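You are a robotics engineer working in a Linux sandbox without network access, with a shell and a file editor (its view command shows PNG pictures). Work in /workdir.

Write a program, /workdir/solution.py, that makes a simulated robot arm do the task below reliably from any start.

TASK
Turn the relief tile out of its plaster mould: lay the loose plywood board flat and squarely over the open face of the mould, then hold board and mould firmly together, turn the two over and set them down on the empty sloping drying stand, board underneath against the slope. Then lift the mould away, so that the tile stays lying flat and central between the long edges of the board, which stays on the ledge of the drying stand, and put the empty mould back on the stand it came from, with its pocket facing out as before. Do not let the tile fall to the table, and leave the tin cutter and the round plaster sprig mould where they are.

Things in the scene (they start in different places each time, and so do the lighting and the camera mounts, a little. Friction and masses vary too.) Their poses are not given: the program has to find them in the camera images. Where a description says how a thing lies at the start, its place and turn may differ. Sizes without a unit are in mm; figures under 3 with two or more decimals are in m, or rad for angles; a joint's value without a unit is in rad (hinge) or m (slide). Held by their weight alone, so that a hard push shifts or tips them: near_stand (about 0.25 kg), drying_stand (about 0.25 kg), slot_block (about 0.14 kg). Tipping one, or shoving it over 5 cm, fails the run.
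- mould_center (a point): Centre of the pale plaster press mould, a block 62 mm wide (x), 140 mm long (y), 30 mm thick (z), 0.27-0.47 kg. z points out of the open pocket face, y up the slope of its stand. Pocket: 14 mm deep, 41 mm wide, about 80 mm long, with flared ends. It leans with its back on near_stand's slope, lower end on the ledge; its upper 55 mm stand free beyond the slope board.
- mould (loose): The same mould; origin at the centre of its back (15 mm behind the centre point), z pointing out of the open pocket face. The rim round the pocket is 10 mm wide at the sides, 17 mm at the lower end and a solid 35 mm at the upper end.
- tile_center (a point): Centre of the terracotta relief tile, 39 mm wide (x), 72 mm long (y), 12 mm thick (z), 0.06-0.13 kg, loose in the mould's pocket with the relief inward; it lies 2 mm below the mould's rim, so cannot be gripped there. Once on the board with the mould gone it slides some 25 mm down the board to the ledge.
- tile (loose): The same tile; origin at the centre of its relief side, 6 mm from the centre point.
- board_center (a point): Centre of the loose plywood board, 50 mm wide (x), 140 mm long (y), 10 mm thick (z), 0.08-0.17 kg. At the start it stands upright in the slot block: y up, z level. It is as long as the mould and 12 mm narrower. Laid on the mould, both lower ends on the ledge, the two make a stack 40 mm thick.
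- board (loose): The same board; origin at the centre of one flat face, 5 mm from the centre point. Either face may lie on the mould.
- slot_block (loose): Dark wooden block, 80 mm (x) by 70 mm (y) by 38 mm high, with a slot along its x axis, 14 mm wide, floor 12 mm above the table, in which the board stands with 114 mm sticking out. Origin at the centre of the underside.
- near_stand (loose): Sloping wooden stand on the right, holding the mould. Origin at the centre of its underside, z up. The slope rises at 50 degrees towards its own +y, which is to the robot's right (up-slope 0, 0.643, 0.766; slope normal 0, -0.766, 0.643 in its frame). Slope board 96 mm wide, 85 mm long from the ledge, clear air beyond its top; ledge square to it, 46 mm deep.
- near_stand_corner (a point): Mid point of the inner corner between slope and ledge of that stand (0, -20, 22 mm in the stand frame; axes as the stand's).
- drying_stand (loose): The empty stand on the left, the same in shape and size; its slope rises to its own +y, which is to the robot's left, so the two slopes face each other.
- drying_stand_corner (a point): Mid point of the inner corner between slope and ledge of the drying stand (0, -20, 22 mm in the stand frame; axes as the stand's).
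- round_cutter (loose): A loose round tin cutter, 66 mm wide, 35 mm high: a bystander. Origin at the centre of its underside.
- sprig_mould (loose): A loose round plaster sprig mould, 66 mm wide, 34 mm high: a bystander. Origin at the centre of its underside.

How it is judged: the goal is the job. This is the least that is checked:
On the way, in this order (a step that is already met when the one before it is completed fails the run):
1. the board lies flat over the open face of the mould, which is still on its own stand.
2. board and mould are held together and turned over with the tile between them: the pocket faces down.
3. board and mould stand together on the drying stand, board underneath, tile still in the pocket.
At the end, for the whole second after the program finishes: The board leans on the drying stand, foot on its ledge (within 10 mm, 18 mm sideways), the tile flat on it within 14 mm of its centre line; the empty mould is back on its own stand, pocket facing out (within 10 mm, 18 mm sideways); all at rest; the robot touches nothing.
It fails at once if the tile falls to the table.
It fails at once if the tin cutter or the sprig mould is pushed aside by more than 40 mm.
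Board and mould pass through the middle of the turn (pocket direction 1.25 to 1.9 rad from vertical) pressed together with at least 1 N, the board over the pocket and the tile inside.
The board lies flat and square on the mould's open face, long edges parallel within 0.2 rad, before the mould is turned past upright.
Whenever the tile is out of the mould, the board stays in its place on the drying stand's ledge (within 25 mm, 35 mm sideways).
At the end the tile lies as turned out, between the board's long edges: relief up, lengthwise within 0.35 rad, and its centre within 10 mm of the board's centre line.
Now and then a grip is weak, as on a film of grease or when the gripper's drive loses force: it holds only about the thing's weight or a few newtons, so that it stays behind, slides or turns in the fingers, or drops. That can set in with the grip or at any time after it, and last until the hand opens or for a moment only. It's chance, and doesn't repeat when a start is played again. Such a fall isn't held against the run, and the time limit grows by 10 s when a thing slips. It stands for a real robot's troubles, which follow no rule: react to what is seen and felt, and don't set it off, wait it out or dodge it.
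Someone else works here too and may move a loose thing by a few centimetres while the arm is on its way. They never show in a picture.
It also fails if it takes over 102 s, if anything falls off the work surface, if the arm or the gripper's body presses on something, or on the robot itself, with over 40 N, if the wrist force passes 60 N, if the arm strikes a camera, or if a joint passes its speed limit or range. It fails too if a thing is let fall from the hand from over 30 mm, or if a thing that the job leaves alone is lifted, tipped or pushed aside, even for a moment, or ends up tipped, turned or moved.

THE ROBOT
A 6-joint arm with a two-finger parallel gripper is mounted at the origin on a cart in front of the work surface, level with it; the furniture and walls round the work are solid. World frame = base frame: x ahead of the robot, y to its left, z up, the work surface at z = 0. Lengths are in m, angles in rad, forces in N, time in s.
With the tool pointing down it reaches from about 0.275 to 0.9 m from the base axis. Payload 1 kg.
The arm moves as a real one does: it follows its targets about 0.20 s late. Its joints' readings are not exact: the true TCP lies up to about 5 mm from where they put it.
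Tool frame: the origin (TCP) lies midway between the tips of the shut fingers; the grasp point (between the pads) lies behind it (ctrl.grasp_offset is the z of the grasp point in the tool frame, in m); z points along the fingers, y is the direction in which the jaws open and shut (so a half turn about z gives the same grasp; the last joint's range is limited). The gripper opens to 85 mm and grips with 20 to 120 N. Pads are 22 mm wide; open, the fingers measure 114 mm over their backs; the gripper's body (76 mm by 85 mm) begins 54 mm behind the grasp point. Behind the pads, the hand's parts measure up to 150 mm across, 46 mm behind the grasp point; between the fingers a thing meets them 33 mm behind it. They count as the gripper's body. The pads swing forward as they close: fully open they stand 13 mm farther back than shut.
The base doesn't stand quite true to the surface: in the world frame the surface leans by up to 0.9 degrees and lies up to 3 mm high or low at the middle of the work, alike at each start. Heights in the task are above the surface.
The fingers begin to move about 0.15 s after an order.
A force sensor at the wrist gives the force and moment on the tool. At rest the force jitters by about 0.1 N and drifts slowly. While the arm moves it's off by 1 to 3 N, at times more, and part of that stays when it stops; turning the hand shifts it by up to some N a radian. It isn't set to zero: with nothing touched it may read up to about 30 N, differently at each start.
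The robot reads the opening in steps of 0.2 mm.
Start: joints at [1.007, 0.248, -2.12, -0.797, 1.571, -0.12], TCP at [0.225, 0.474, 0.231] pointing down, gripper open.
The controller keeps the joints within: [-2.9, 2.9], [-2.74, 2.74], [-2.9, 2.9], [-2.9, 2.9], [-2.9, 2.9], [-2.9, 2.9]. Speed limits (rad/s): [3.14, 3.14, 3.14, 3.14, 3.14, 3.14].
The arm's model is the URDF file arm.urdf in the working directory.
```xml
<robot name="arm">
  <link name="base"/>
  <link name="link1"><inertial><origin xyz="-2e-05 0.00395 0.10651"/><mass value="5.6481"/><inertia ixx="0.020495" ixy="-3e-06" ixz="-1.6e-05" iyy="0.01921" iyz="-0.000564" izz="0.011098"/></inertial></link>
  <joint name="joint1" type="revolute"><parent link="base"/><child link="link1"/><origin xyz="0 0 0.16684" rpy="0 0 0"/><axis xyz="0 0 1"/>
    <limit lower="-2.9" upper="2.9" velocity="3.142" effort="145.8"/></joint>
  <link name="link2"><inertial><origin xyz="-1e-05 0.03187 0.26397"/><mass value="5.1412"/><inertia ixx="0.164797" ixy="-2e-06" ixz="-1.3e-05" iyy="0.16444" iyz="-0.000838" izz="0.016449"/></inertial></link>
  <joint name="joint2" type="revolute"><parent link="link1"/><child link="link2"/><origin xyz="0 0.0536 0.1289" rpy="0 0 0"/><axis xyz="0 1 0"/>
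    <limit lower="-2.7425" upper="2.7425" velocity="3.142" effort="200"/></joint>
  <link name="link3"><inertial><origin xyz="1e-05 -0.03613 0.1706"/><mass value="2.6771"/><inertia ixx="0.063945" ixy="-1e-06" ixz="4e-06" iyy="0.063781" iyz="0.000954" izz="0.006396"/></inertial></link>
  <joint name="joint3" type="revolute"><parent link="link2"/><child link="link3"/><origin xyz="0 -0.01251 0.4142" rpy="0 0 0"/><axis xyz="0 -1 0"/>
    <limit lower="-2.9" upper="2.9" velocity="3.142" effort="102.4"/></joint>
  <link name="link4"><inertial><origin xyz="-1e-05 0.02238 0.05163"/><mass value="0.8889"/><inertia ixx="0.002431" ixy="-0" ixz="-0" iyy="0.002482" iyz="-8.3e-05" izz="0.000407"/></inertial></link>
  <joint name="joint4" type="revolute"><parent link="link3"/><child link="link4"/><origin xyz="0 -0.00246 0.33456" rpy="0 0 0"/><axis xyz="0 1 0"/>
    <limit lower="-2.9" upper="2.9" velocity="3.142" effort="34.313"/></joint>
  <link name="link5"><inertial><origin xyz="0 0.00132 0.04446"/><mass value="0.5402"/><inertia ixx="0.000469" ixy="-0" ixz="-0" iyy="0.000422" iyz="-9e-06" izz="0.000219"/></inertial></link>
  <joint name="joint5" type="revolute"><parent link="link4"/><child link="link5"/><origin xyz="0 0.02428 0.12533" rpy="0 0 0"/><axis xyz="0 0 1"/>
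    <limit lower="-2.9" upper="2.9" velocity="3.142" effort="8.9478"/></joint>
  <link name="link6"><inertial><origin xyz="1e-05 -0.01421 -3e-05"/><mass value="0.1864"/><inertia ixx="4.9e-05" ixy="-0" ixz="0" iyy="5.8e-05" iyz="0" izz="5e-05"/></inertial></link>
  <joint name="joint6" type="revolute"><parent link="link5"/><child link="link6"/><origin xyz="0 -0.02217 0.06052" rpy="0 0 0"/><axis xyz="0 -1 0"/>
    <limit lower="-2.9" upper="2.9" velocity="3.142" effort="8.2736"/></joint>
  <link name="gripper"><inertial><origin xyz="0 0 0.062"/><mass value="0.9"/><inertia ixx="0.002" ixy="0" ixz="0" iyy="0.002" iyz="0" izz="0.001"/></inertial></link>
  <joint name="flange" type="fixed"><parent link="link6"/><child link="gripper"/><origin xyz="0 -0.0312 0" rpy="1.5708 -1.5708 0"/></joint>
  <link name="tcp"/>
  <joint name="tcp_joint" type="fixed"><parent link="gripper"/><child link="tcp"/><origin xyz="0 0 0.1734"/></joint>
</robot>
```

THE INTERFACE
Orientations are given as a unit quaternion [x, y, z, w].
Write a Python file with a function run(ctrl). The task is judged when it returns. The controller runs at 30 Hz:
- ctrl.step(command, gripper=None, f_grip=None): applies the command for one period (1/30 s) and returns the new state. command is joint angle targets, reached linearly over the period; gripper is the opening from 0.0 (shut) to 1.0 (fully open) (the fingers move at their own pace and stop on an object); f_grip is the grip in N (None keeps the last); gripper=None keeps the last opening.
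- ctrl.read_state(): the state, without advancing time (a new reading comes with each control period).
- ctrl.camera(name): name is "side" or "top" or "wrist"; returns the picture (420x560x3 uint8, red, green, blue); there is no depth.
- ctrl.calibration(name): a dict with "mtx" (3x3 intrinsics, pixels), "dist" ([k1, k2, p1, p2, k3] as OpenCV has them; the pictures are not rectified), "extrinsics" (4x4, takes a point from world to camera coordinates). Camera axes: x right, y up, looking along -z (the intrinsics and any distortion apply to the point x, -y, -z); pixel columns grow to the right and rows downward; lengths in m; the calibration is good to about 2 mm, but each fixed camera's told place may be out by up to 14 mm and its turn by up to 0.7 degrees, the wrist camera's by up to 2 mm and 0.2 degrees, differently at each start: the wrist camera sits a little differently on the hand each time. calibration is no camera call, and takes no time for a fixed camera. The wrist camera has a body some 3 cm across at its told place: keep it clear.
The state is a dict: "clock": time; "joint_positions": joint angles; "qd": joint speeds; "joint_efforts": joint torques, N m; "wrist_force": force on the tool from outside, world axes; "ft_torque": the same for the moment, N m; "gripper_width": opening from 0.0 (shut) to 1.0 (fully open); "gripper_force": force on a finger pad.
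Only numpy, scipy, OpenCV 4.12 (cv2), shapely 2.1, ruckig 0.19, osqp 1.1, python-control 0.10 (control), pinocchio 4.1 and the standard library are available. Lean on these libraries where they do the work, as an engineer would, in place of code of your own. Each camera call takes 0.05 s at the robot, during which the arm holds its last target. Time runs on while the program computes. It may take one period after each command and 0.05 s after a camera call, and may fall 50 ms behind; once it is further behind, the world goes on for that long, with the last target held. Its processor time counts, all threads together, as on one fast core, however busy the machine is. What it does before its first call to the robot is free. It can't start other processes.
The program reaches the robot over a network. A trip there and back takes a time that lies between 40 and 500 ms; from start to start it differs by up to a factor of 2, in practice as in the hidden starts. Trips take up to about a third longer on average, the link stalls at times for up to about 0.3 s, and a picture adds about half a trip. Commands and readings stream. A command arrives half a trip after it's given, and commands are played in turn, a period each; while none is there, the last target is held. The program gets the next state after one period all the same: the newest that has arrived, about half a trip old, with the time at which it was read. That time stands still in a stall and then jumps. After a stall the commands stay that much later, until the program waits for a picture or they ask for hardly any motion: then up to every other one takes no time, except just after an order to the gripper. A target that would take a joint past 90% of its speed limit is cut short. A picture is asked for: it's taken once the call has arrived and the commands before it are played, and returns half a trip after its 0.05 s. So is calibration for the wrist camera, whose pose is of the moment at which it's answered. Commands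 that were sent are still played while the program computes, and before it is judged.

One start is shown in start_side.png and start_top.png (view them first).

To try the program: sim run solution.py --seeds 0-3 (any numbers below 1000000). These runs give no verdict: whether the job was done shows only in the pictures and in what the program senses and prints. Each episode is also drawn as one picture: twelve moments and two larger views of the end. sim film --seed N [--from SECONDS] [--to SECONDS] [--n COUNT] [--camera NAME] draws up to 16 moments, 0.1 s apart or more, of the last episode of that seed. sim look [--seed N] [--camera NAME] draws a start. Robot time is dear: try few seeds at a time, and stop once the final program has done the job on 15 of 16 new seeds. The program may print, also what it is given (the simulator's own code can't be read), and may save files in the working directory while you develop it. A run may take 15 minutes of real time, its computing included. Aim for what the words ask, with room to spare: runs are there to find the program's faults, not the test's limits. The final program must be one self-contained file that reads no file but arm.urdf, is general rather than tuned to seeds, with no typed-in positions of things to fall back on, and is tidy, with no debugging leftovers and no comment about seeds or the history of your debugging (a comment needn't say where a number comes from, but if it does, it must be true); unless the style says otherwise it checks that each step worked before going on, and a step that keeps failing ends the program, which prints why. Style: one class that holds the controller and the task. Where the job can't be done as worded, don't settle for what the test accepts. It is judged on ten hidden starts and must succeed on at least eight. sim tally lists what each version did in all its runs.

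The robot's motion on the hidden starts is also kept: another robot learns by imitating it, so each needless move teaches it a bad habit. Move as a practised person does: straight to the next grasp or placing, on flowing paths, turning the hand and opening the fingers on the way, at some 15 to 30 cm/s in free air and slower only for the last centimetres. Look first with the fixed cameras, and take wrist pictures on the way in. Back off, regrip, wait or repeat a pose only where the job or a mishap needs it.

View /workdir/start_side.png

View /workdir/start_top.png

```bash
cd /workdir; ls -la; cat arm.urdf | head -50; sim --help; nproc; python -V
```

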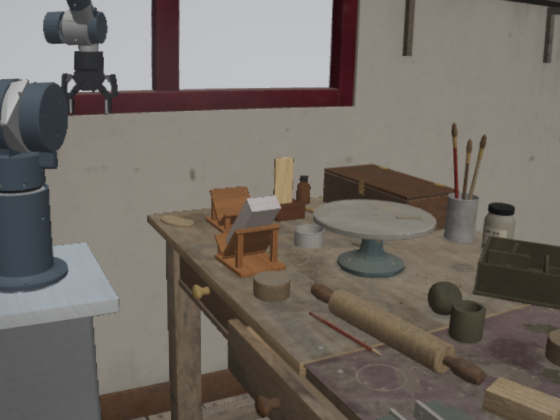

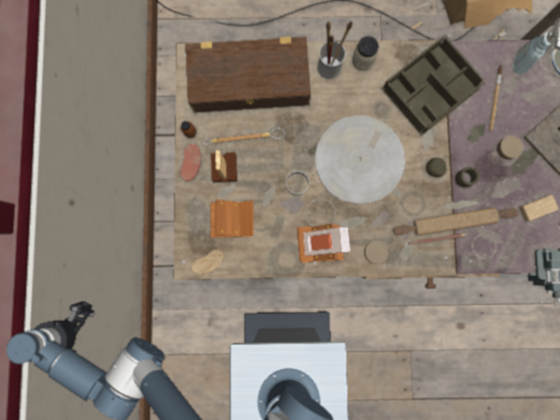

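```text
total 520
drwxr-xr-x  3 agent agent   4096 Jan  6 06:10 .
drwxr-xr-x 23 root  root    4096 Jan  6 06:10 ..
-rw-r--r--  1 agent agent   3038 Jan  1  1970 arm.urdf
drwxr-xr-x  2 agent agent   4096 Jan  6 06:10 pics
-rw-r--r--  1 agent agent 229638 Jan  1  1970 start_side.png
-rw-r--r--  1 agent agent 281717 Jan  1  1970 start_top.png
<robot name="arm">
  <link name="base"/>
  <link name="link1"><inertial><origin xyz="-2e-05 0.00395 0.10651"/><mass value="5.6481"/><inertia ixx="0.020495" ixy="-3e-06" ixz="-1.6e-05" iyy="0.01921" iyz="-0.000564" izz="0.011098"/></inertial></link>
  <joint name="joint1" type="revolute"><parent link="base"/><child link="link1"/><origin xyz="0 0 0.16684" rpy="0 0 0"/><axis xyz="0 0 1"/>
    <limit lower="-2.9" upper="2.9" velocity="3.142" effort="145.8"/></joint>
  <link name="link2"><inertial><origin xyz="-1e-05 0.03187 0.26397"/><mass value="5.1412"/><inertia ixx="0.164797" ixy="-2e-06" ixz="-1.3e-05" iyy="0.16444" iyz="-0.000838" izz="0.016449"/></inertial></link>
  <joint name="joint2" type="revolute"><parent link="link1"/><child link="link2"/><origin xyz="0 0.0536 0.1289" rpy="0 0 0"/><axis xyz="0 1 0"/>
    <limit lower="-2.7425" upper="2.7425" velocity="3.142" effort="200"/></joint>
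  <link name="link3"><inertial><origin xyz="1e-05 -0.03613 0.1706"/><mass value="2.6771"/><inertia ixx="0.063945" ixy="-1e-06" ixz="4e-06" iyy="0.063781" iyz="0.000954" izz="0.006396"/></inertial></link>
  <joint name="joint3" type="revolute"><parent link="link2"/><child link="link3"/><origin xyz="0 -0.01251 0.4142" rpy="0 0 0"/><axis xyz="0 -1 0"/>
    <limit lower="-2.9" upper="2.9" velocity="3.142" effort="102.4"/></joint>
  <link name="link4"><inertial><origin xyz="-1e-05 0.02238 0.05163"/><mass value="0.8889"/><inertia ixx="0.002431" ixy="-0" ixz="-0" iyy="0.002482" iyz="-8.3e-05" izz="0.000407"/></inertial></link>
  <joint name="joint4" type="revolute"><parent link="link3"/><child link="link4"/><origin xyz="0 -0.00246 0.33456" rpy="0 0 0"/><axis xyz="0 1 0"/>
    <limit lower="-2.9" upper="2.9" velocity="3.142" effort="34.313"/></joint>
  <link name="link5"><inertial><origin xyz="0 0.00132 0.04446"/><mass value="0.5402"/><inertia ixx="0.000469" ixy="-0" ixz="-0" iyy="0.000422" iyz="-9e-06" izz="0.000219"/></inertial></link>
  <joint name="joint5" type="revolute"><parent link="link4"/><child link="link5"/><origin xyz="0 0.02428 0.12533" rpy="0 0 0"/><axis xyz="0 0 1"/>
    <limit lower="-2.9" upper="2.9" velocity="3.142" effort="8.9478"/></joint>
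  <link name="link6"><inertial><origin xyz="1e-05 -0.01421 -3e-05"/><mass value="0.1864"/><inertia ixx="4.9e-05" ixy="-0" ixz="0" iyy="5.8e-05" iyz="0" izz="5e-05"/></inertial></link>
  <joint name="joint6" type="revolute"><parent link="link5"/><child link="link6"/><origin xyz="0 -0.02217 0.06052" rpy="0 0 0"/><axis xyz="0 -1 0"/>
    <limit lower="-2.9" upper="2.9" velocity="3.142" effort="8.2736"/></joint>
  <link name="gripper"><inertial><origin xyz="0 0 0.062"/><mass value="0.9"/><inertia ixx="0.002" ixy="0" ixz="0" iyy="0.002" iyz="0" izz="0.001"/></inertial></link>
  <joint name="flange" type="fixed"><parent link="link6"/><child link="gripper"/><origin xyz="0 -0.0312 0" rpy="1.5708 -1.5708 0"/></joint>
  <link name="tcp"/>
  <joint name="tcp_joint" type="fixed"><parent link="gripper"/><child link="tcp"/><origin xyz="0 0 0.1734"/></joint>
</robot>usage: sim [-h] {run,look,film,tally} ...

positional arguments:
  {run,look,film,tally}

options:
  -h, --help            show this help message and exit
4
Python 3.13.15
```

```bash
cd /workdir; for c in run look film tally; do sim $c --help; done; ls pics; sim look --seed 1; sim look --seed 2 --camera wrist; ls pics
```

```text
usage: sim run [-h] [--seeds SEEDS] [--film] program

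positional arguments:
  program

options:
  -h, --help     show this help message and exit
  --seeds SEEDS
  --film
usage: sim look [-h] [--seed SEED] [--camera CAMERA]

options:
  -h, --help       show this help message and exit
  --seed SEED
  --camera CAMERA
usage: sim film [-h] [--seed SEED] [--from START] [--to STOP] [--n N]
                [--camera CAMERA]

options:
  -h, --help       show this help message and exit
  --seed SEED
  --from START
  --to STOP
  --n N
  --camera CAMERA
usage: sim tally [-h] [program]

positional arguments:
  program

options:
  -h, --help  show this help message and exit
picture: /workdir/pics/look_1.png
picture: /workdir/pics/look_2.png
look_1.png
look_2.png
```

View /workdir/pics/look_1.png

View /workdir/pics/look_2.png

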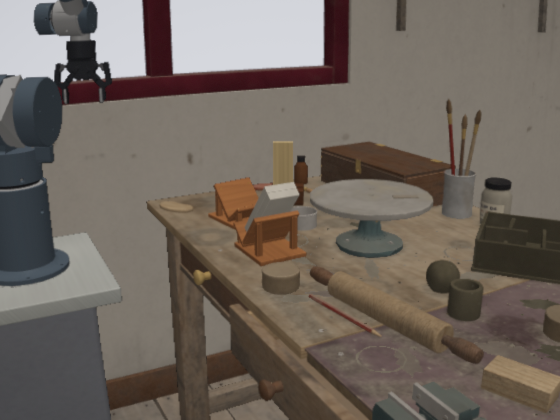

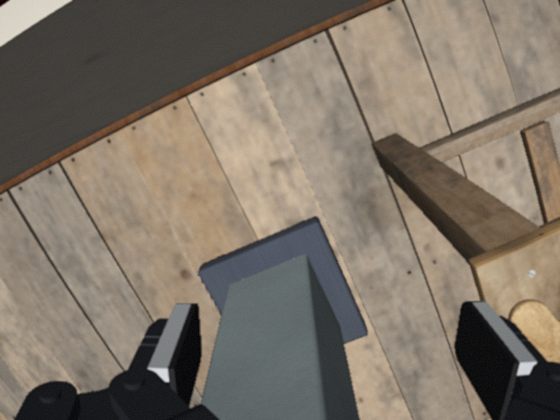

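```bash
cd /workdir; mkdir -p dev data; cat > dev/probe0.py <<'E'
import numpy as np, pickle, glob
def run(ctrl):
    s=ctrl.read_state()
    d={'state':s,'go':ctrl.grasp_offset}
    for c in ['side','top','wrist']:
        d[c]=ctrl.camera(c); d[c+'_cal']=ctrl.calibration(c)
        print(c,ctrl.read_state()['clock'])
    n=len(glob.glob('data/p0_*.pkl'))
    pickle.dump(d,open(f'data/p0_{int(d["top"].sum())}.pkl','wb'))
    np.set_printoptions(precision=4,suppress=True)
    print(int(d["top"].sum()),s,ctrl.grasp_offset, [a for a in dir(ctrl) if a[0]!='_'])
    for c in ['side','top','wrist']: print(c,d[c+'_cal'])
E
sim run dev/probe0.py --seeds 0-5; ls data
```

```text
seed 0: ran (2.57 s)
  peaks (forces smoothed over 0.04 s; joint_speed as a share of its limit): {'wrist_N': 0.04, 'joint_speed': 0.0}
  printed:
    side 0.2417
    top 0.5833
    wrist 1.1667
    90550700 {'clock': 0.0, 'joint_positions': array([ 1.0068,  0.2476, -2.1267, -0.7908,  1.5708, -0.1201]), 'qd': array([ 0.0008, -0.0004, -0.0032, -0.0014, -0.0041, -0.0001]), 'joint_efforts': array([  0.2097, -27.8004,  11.7144,  -3.4251,   0.0145,   0.0023]), 'wrist_force': array([  6.8786,  13.4919, -22.6163]), 'ft_torque': array([ 0.3277, -0.4065, -0.1418]), 'gripper_force': 0.0, 'gripper_width': 0.9998009367681499} -0.0187 ['MotionError', 'calibration', 'camera', 'grasp_offset', 'read_state', 'step']
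    side {'mtx': array([[610.7793,   0.    , 271.5816],
           [  0.    , 610.7793, 199.8912],
           [  0.    ,   0.    ,   1.    ]]), 'dist': array([-0.1719,  0.    ,  0.    ,  0.    ,  0.    ]), 'extrinsics': array([[ 0.8866, -0.4621, -0.0206, -0.464 ],
           [ 0.137 ,  0.2198,  0.9659, -0.1423],
           [-0.4418, -0.8592,  0.2582, -1.1194],
           [ 0.    ,  0.    ,  0.    ,  1.    ]])}
    top {'mtx': array([[488.6027,   0.    , 286.4557],
           [  0.    , 488.6027, 204.2507],
           [  0.    ,   0.    ,   1.    ]]), 'dist': array([0.0117, 0.    , 0.    , 0.    , 0.    ]), 'extrinsics': array([[-0.003 , -1.    , -0.0016,  0.0109],
           [ 0.9923, -0.0032,  0.1235, -0.5434],
           [-0.1235, -0.0012,  0.9923, -1.3315],
           [ 0.    ,  0.    ,  0.    ,  1.    ]])}
    wrist {'mtx': array([[457.3175,   0.    , 276.939 ],
           [  0.    , 457.3175, 216.6812],
           [  0.    ,   0.    ,   1.    ]]), 'dist': array([-0.1583,  0.    ,  0.    ,  0.    ,  0.    ]), 'extrinsics': array([[ 0.9027, -0.4302, -0.0001,  0.0171],
           [ 0.4083,  0.8569, -0.3145, -0.4528],
           [ 0.1354,  0.2839,  0.9492, -0.5395],
           [ 0.    ,  0.    ,  0.    ,  1.    ]])}
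seed 1: ran (2.36 s)
  peaks (forces smoothed over 0.04 s; joint_speed as a share of its limit): {'wrist_N': 0.04, 'joint_speed': 0.0}
  printed:
    side 0.2083
    top 0.4917
    wrist 0.975
    85713708 {'clock': 0.0, 'joint_positions': array([ 1.0068,  0.2476, -2.1267, -0.7908,  1.5708, -0.1201]), 'qd': array([-0.0015,  0.0012, -0.0027, -0.0002,  0.0022,  0.0028]), 'joint_efforts': array([  0.2109, -27.8075,  11.7171,  -3.4243,   0.0205,   0.0052]), 'wrist_force': array([  2.0841, -12.6688,  -5.8267]), 'ft_torque': array([-0.1302,  0.0595, -0.1611]), 'gripper_force': 0.0, 'gripper_width': 0.9998009367681499} -0.0187 ['MotionError', 'calibration', 'camera', 'grasp_offset', 'read_state', 'step']
    side {'mtx': array([[610.7793,   0.    , 271.5816],
           [  0.    , 610.7793, 199.8912],
           [  0.    ,   0.    ,   1.    ]]), 'dist': array([-0.1719,  0.    ,  0.    ,  0.    ,  0.    ]), 'extrinsics': array([[ 0.89  , -0.4559, -0.0039, -0.4772],
           [ 0.137 ,  0.2592,  0.9561, -0.1198],
           [-0.4348, -0.8515,  0.2932, -1.1208],
           [ 0.    ,  0.    ,  0.    ,  1.    ]])}
    top {'mtx': array([[488.6027,   0.    , 286.4557],
           [  0.    , 488.6027, 204.2507],
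           [  0.    ,   0.    ,   1.    ]]), 'dist': array([0.0117, 0.    , 0.    , 0.    , 0.    ]), 'extrinsics': array([[-0.0189, -0.9998, -0.0034,  0.0115],
           [ 0.9948, -0.0192,  0.0997, -0.5003],
           [-0.0998, -0.0015,  0.995 , -1.3342],
           [ 0.    ,  0.    ,  0.    ,  1.    ]])}
    wrist {'mtx': array([[457.3175,   0.    , 276.939 ],
           [  0.    , 457.3175, 216.6812],
           [  0.    ,   0.    ,   1.    ]]), 'dist': array([-0.1583,  0.    ,  0.    ,  0.    ,  0.    ]), 'extrinsics': array([[ 0.9027, -0.4302, -0.0001,  0.0171],
           [ 0.4083,  0.8569, -0.3145, -0.4528],
           [ 0.1354,  0.2839,  0.9492, -0.5395],
           [ 0.    ,  0.    ,  0.    ,  1.    ]])}
seed 2: ran (2.61 s)
  peaks (forces smoothed over 0.04 s; joint_speed as a share of its limit): {'wrist_N': 0.04, 'joint_speed': 0.0}
  printed:
    side 0.2583
    top 0.6167
    wrist 1.2083
    90934752 {'clock': 0.0, 'joint_positions': array([ 1.0068,  0.2476, -2.1267, -0.7908,  1.5708, -0.1201]), 'qd': array([-0.0019, -0.0009,  0.0021,  0.0011,  0.0006, -0.0025]), 'joint_efforts': array([  0.2097, -27.8123,  11.7142,  -3.4252,   0.015 ,  -0.0039]), 'wrist_force': array([ -0.5119,  -4.9867, -19.3572]), 'ft_torque': array([ 0.188 ,  0.2544, -0.069 ]), 'gripper_force': 0.0, 'gripper_width': 0.9998009367681499} -0.0187 ['MotionError', 'calibration', 'camera', 'grasp_offset', 'read_state', 'step']
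    side {'mtx': array([[610.7793,   0.    , 271.5816],
           [  0.    , 610.7793, 199.8912],
           [  0.    ,   0.    ,   1.    ]]), 'dist': array([-0.1719,  0.    ,  0.    ,  0.    ,  0.    ]), 'extrinsics': array([[ 0.8937, -0.4485, -0.0075, -0.4737],
           [ 0.1195,  0.2219,  0.9677, -0.1659],
           [-0.4324, -0.8658,  0.2519, -1.1149],
           [ 0.    ,  0.    ,  0.    ,  1.    ]])}
    top {'mtx': array([[488.6027,   0.    , 286.4557],
           [  0.    , 488.6027, 204.2507],
           [  0.    ,   0.    ,   1.    ]]), 'dist': array([0.0117, 0.    , 0.    , 0.    , 0.    ]), 'extrinsics': array([[-0.0304, -0.9995, -0.0114,  0.0155],
           [ 0.9918, -0.0316,  0.1238, -0.5303],
           [-0.1241, -0.0075,  0.9922, -1.3599],
           [ 0.    ,  0.    ,  0.    ,  1.    ]])}
    wrist {'mtx': array([[457.3175,   0.    , 276.939 ],
           [  0.    , 457.3175, 216.6812],
           [  0.    ,   0.    ,   1.    ]]), 'dist': array([-0.1583,  0.    ,  0.    ,  0.    ,  0.    ]), 'extrinsics': array([[ 0.9027, -0.4302, -0.0001,  0.0171],
           [ 0.4083,  0.8569, -0.3145, -0.4528],
           [ 0.1354,  0.2839,  0.9492, -0.5395],
           [ 0.    ,  0.    ,  0.    ,  1.    ]])}
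seed 3: ran (2.42 s)
  peaks (forces smoothed over 0.04 s; joint_speed as a share of its limit): {'wrist_N': 0.04, 'joint_speed': 0.0}
  printed:
    side 0.225
    top 0.55
    wrist 1.0333
    88768239 {'clock': 0.0, 'joint_positions': array([ 1.0068,  0.2476, -2.1267, -0.7908,  1.5708, -0.1201]), 'qd': array([-0.0025,  0.0022,  0.0004,  0.0018, -0.0021, -0.0017]), 'joint_efforts': array([  0.2052, -27.8204,  11.713 ,  -3.4191,   0.0175,  -0.0007]), 'wrist_force': array([ 6.3095, -0.1407,  0.3639]), 'ft_torque': array([-0.0074, -0.0818, -0.0354]), 'gripper_force': 0.0, 'gripper_width': 0.9998009367681499} -0.0187 ['MotionError', 'calibration', 'camera', 'grasp_offset', 'read_state', 'step']
    side {'mtx': array([[610.7793,   0.    , 271.5816],
           [  0.    , 610.7793, 199.8912],
           [  0.    ,   0.    ,   1.    ]]), 'dist': array([-0.1719,  0.    ,  0.    ,  0.    ,  0.    ]), 'extrinsics': array([[ 0.8909, -0.4522,  0.0422, -0.4763],
           [ 0.0905,  0.2679,  0.9592, -0.1068],
           [-0.445 , -0.8508,  0.2796, -1.1202],
           [ 0.    ,  0.    ,  0.    ,  1.    ]])}
    top {'mtx': array([[488.6027,   0.    , 286.4557],
           [  0.    , 488.6027, 204.2507],
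           [  0.    ,   0.    ,   1.    ]]), 'dist': array([0.0117, 0.    , 0.    , 0.    , 0.    ]), 'extrinsics': array([[-0.0121, -0.9999, -0.0022, -0.0037],
           [ 0.9942, -0.0123,  0.107 , -0.5208],
           [-0.107 , -0.0009,  0.9943, -1.3607],
           [ 0.    ,  0.    ,  0.    ,  1.    ]])}
    wrist {'mtx': array([[457.3175,   0.    , 276.939 ],
           [  0.    , 457.3175, 216.6812],
           [  0.    ,   0.    ,   1.    ]]), 'dist': array([-0.1583,  0.    ,  0.    ,  0.    ,  0.    ]), 'extrinsics': array([[ 0.9027, -0.4302, -0.0001,  0.0171],
           [ 0.4083,  0.8569, -0.3145, -0.4528],
           [ 0.1354,  0.2839,  0.9492, -0.5395],
           [ 0.    ,  0.    ,  0.    ,  1.    ]])}
seed 4: ran (2.57 s)
  peaks (forces smoothed over 0.04 s; joint_speed as a share of its limit): {'wrist_N': 0.04, 'joint_speed': 0.0}
  printed:
    side 0.2583
    top 0.6167
    wrist 1.1667
    85539260 {'clock': 0.0, 'joint_positions': array([ 1.0068,  0.2476, -2.1267, -0.7908,  1.5708, -0.1201]), 'qd': array([-0.0012,  0.0014, -0.0009, -0.0015, -0.0029,  0.0007]), 'joint_efforts': array([  0.2088, -27.8166,  11.7129,  -3.423 ,   0.0101,  -0.0029]), 'wrist_force': array([-15.572 ,  -1.1975,  -4.7706]), 'ft_torque': array([ 0.0209,  0.479 , -0.172 ]), 'gripper_force': 0.0, 'gripper_width': 0.9998009367681499} -0.0187 ['MotionError', 'calibration', 'camera', 'grasp_offset', 'read_state', 'step']
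    side {'mtx': array([[610.7793,   0.    , 271.5816],
           [  0.    , 610.7793, 199.8912],
           [  0.    ,   0.    ,   1.    ]]), 'dist': array([-0.1719,  0.    ,  0.    ,  0.    ,  0.    ]), 'extrinsics': array([[ 0.8881, -0.4589,  0.0249, -0.485 ],
           [ 0.1021,  0.2498,  0.9629, -0.1349],
           [-0.4481, -0.8526,  0.2688, -1.1182],
           [ 0.    ,  0.    ,  0.    ,  1.    ]])}
    top {'mtx': array([[488.6027,   0.    , 286.4557],
           [  0.    , 488.6027, 204.2507],
           [  0.    ,   0.    ,   1.    ]]), 'dist': array([0.0117, 0.    , 0.    , 0.    , 0.    ]), 'extrinsics': array([[-0.0375, -0.9993, -0.0004,  0.0125],
           [ 0.9912, -0.0373,  0.1269, -0.5391],
           [-0.1268,  0.0043,  0.9919, -1.3128],
           [ 0.    ,  0.    ,  0.    ,  1.    ]])}
    wrist {'mtx': array([[457.3175,   0.    , 276.939 ],
           [  0.    , 457.3175, 216.6812],
           [  0.    ,   0.    ,   1.    ]]), 'dist': array([-0.1583,  0.    ,  0.    ,  0.    ,  0.    ]), 'extrinsics': array([[ 0.9027, -0.4302, -0.0001,  0.0171],
           [ 0.4083,  0.8569, -0.3145, -0.4528],
           [ 0.1354,  0.2839,  0.9492, -0.5395],
           [ 0.    ,  0.    ,  0.    ,  1.    ]])}
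seed 5: ran (2.23 s)
  peaks (forces smoothed over 0.04 s; joint_speed as a share of its limit): {'wrist_N': 0.04, 'joint_speed': 0.0}
  printed:
    side 0.1167
    top 0.5167
    wrist 0.875
    85063479 {'clock': 0.0, 'joint_positions': array([ 1.0068,  0.2476, -2.1267, -0.7908,  1.5708, -0.1201]), 'qd': array([ 0.    ,  0.0041, -0.0015, -0.003 , -0.0004, -0.0001]), 'joint_efforts': array([  0.2093, -27.8266,  11.7075,  -3.4205,   0.0086,   0.0026]), 'wrist_force': array([  3.2003, -15.9103,  -3.0701]), 'ft_torque': array([-0.9586, -0.3236,  0.6674]), 'gripper_force': 0.0, 'gripper_width': 0.9998009367681499} -0.0187 ['MotionError', 'calibration', 'camera', 'grasp_offset', 'read_state', 'step']
    side {'mtx': array([[610.7793,   0.    , 271.5816],
           [  0.    , 610.7793, 199.8912],
           [  0.    ,   0.    ,   1.    ]]), 'dist': array([-0.1719,  0.    ,  0.    ,  0.    ,  0.    ]), 'extrinsics': array([[ 0.9027, -0.43  , -0.0129, -0.4546],
           [ 0.123 ,  0.2292,  0.9656, -0.1473],
           [-0.4123, -0.8732,  0.2598, -1.1328],
           [ 0.    ,  0.    ,  0.    ,  1.    ]])}
    top {'mtx': array([[488.6027,   0.    , 286.4557],
           [  0.    , 488.6027, 204.2507],
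           [  0.    ,   0.    ,   1.    ]]), 'dist': array([0.0117, 0.    , 0.    , 0.    , 0.    ]), 'extrinsics': array([[-0.0256, -0.9997, -0.0014,  0.0069],
           [ 0.9906, -0.0256,  0.1346, -0.5298],
           [-0.1346,  0.002 ,  0.9909, -1.3449],
           [ 0.    ,  0.    ,  0.    ,  1.    ]])}
    wrist {'mtx': array([[457.3175,   0.    , 276.939 ],
           [  0.    , 457.3175, 216.6812],
           [  0.    ,   0.    ,   1.    ]]), 'dist': array([-0.1583,  0.    ,  0.    ,  0.    ,  0.    ]), 'extrinsics': array([[ 0.9027, -0.4302, -0.0001,  0.0171],
           [ 0.4083,  0.8569, -0.3145, -0.4528],
           [ 0.1354,  0.2839,  0.9492, -0.5395],
           [ 0.    ,  0.    ,  0.    ,  1.    ]])}
6 run
p0_85063479.pkl
p0_85539260.pkl
p0_85713708.pkl
p0_88768239.pkl
p0_90550700.pkl
p0_90934752.pkl
```

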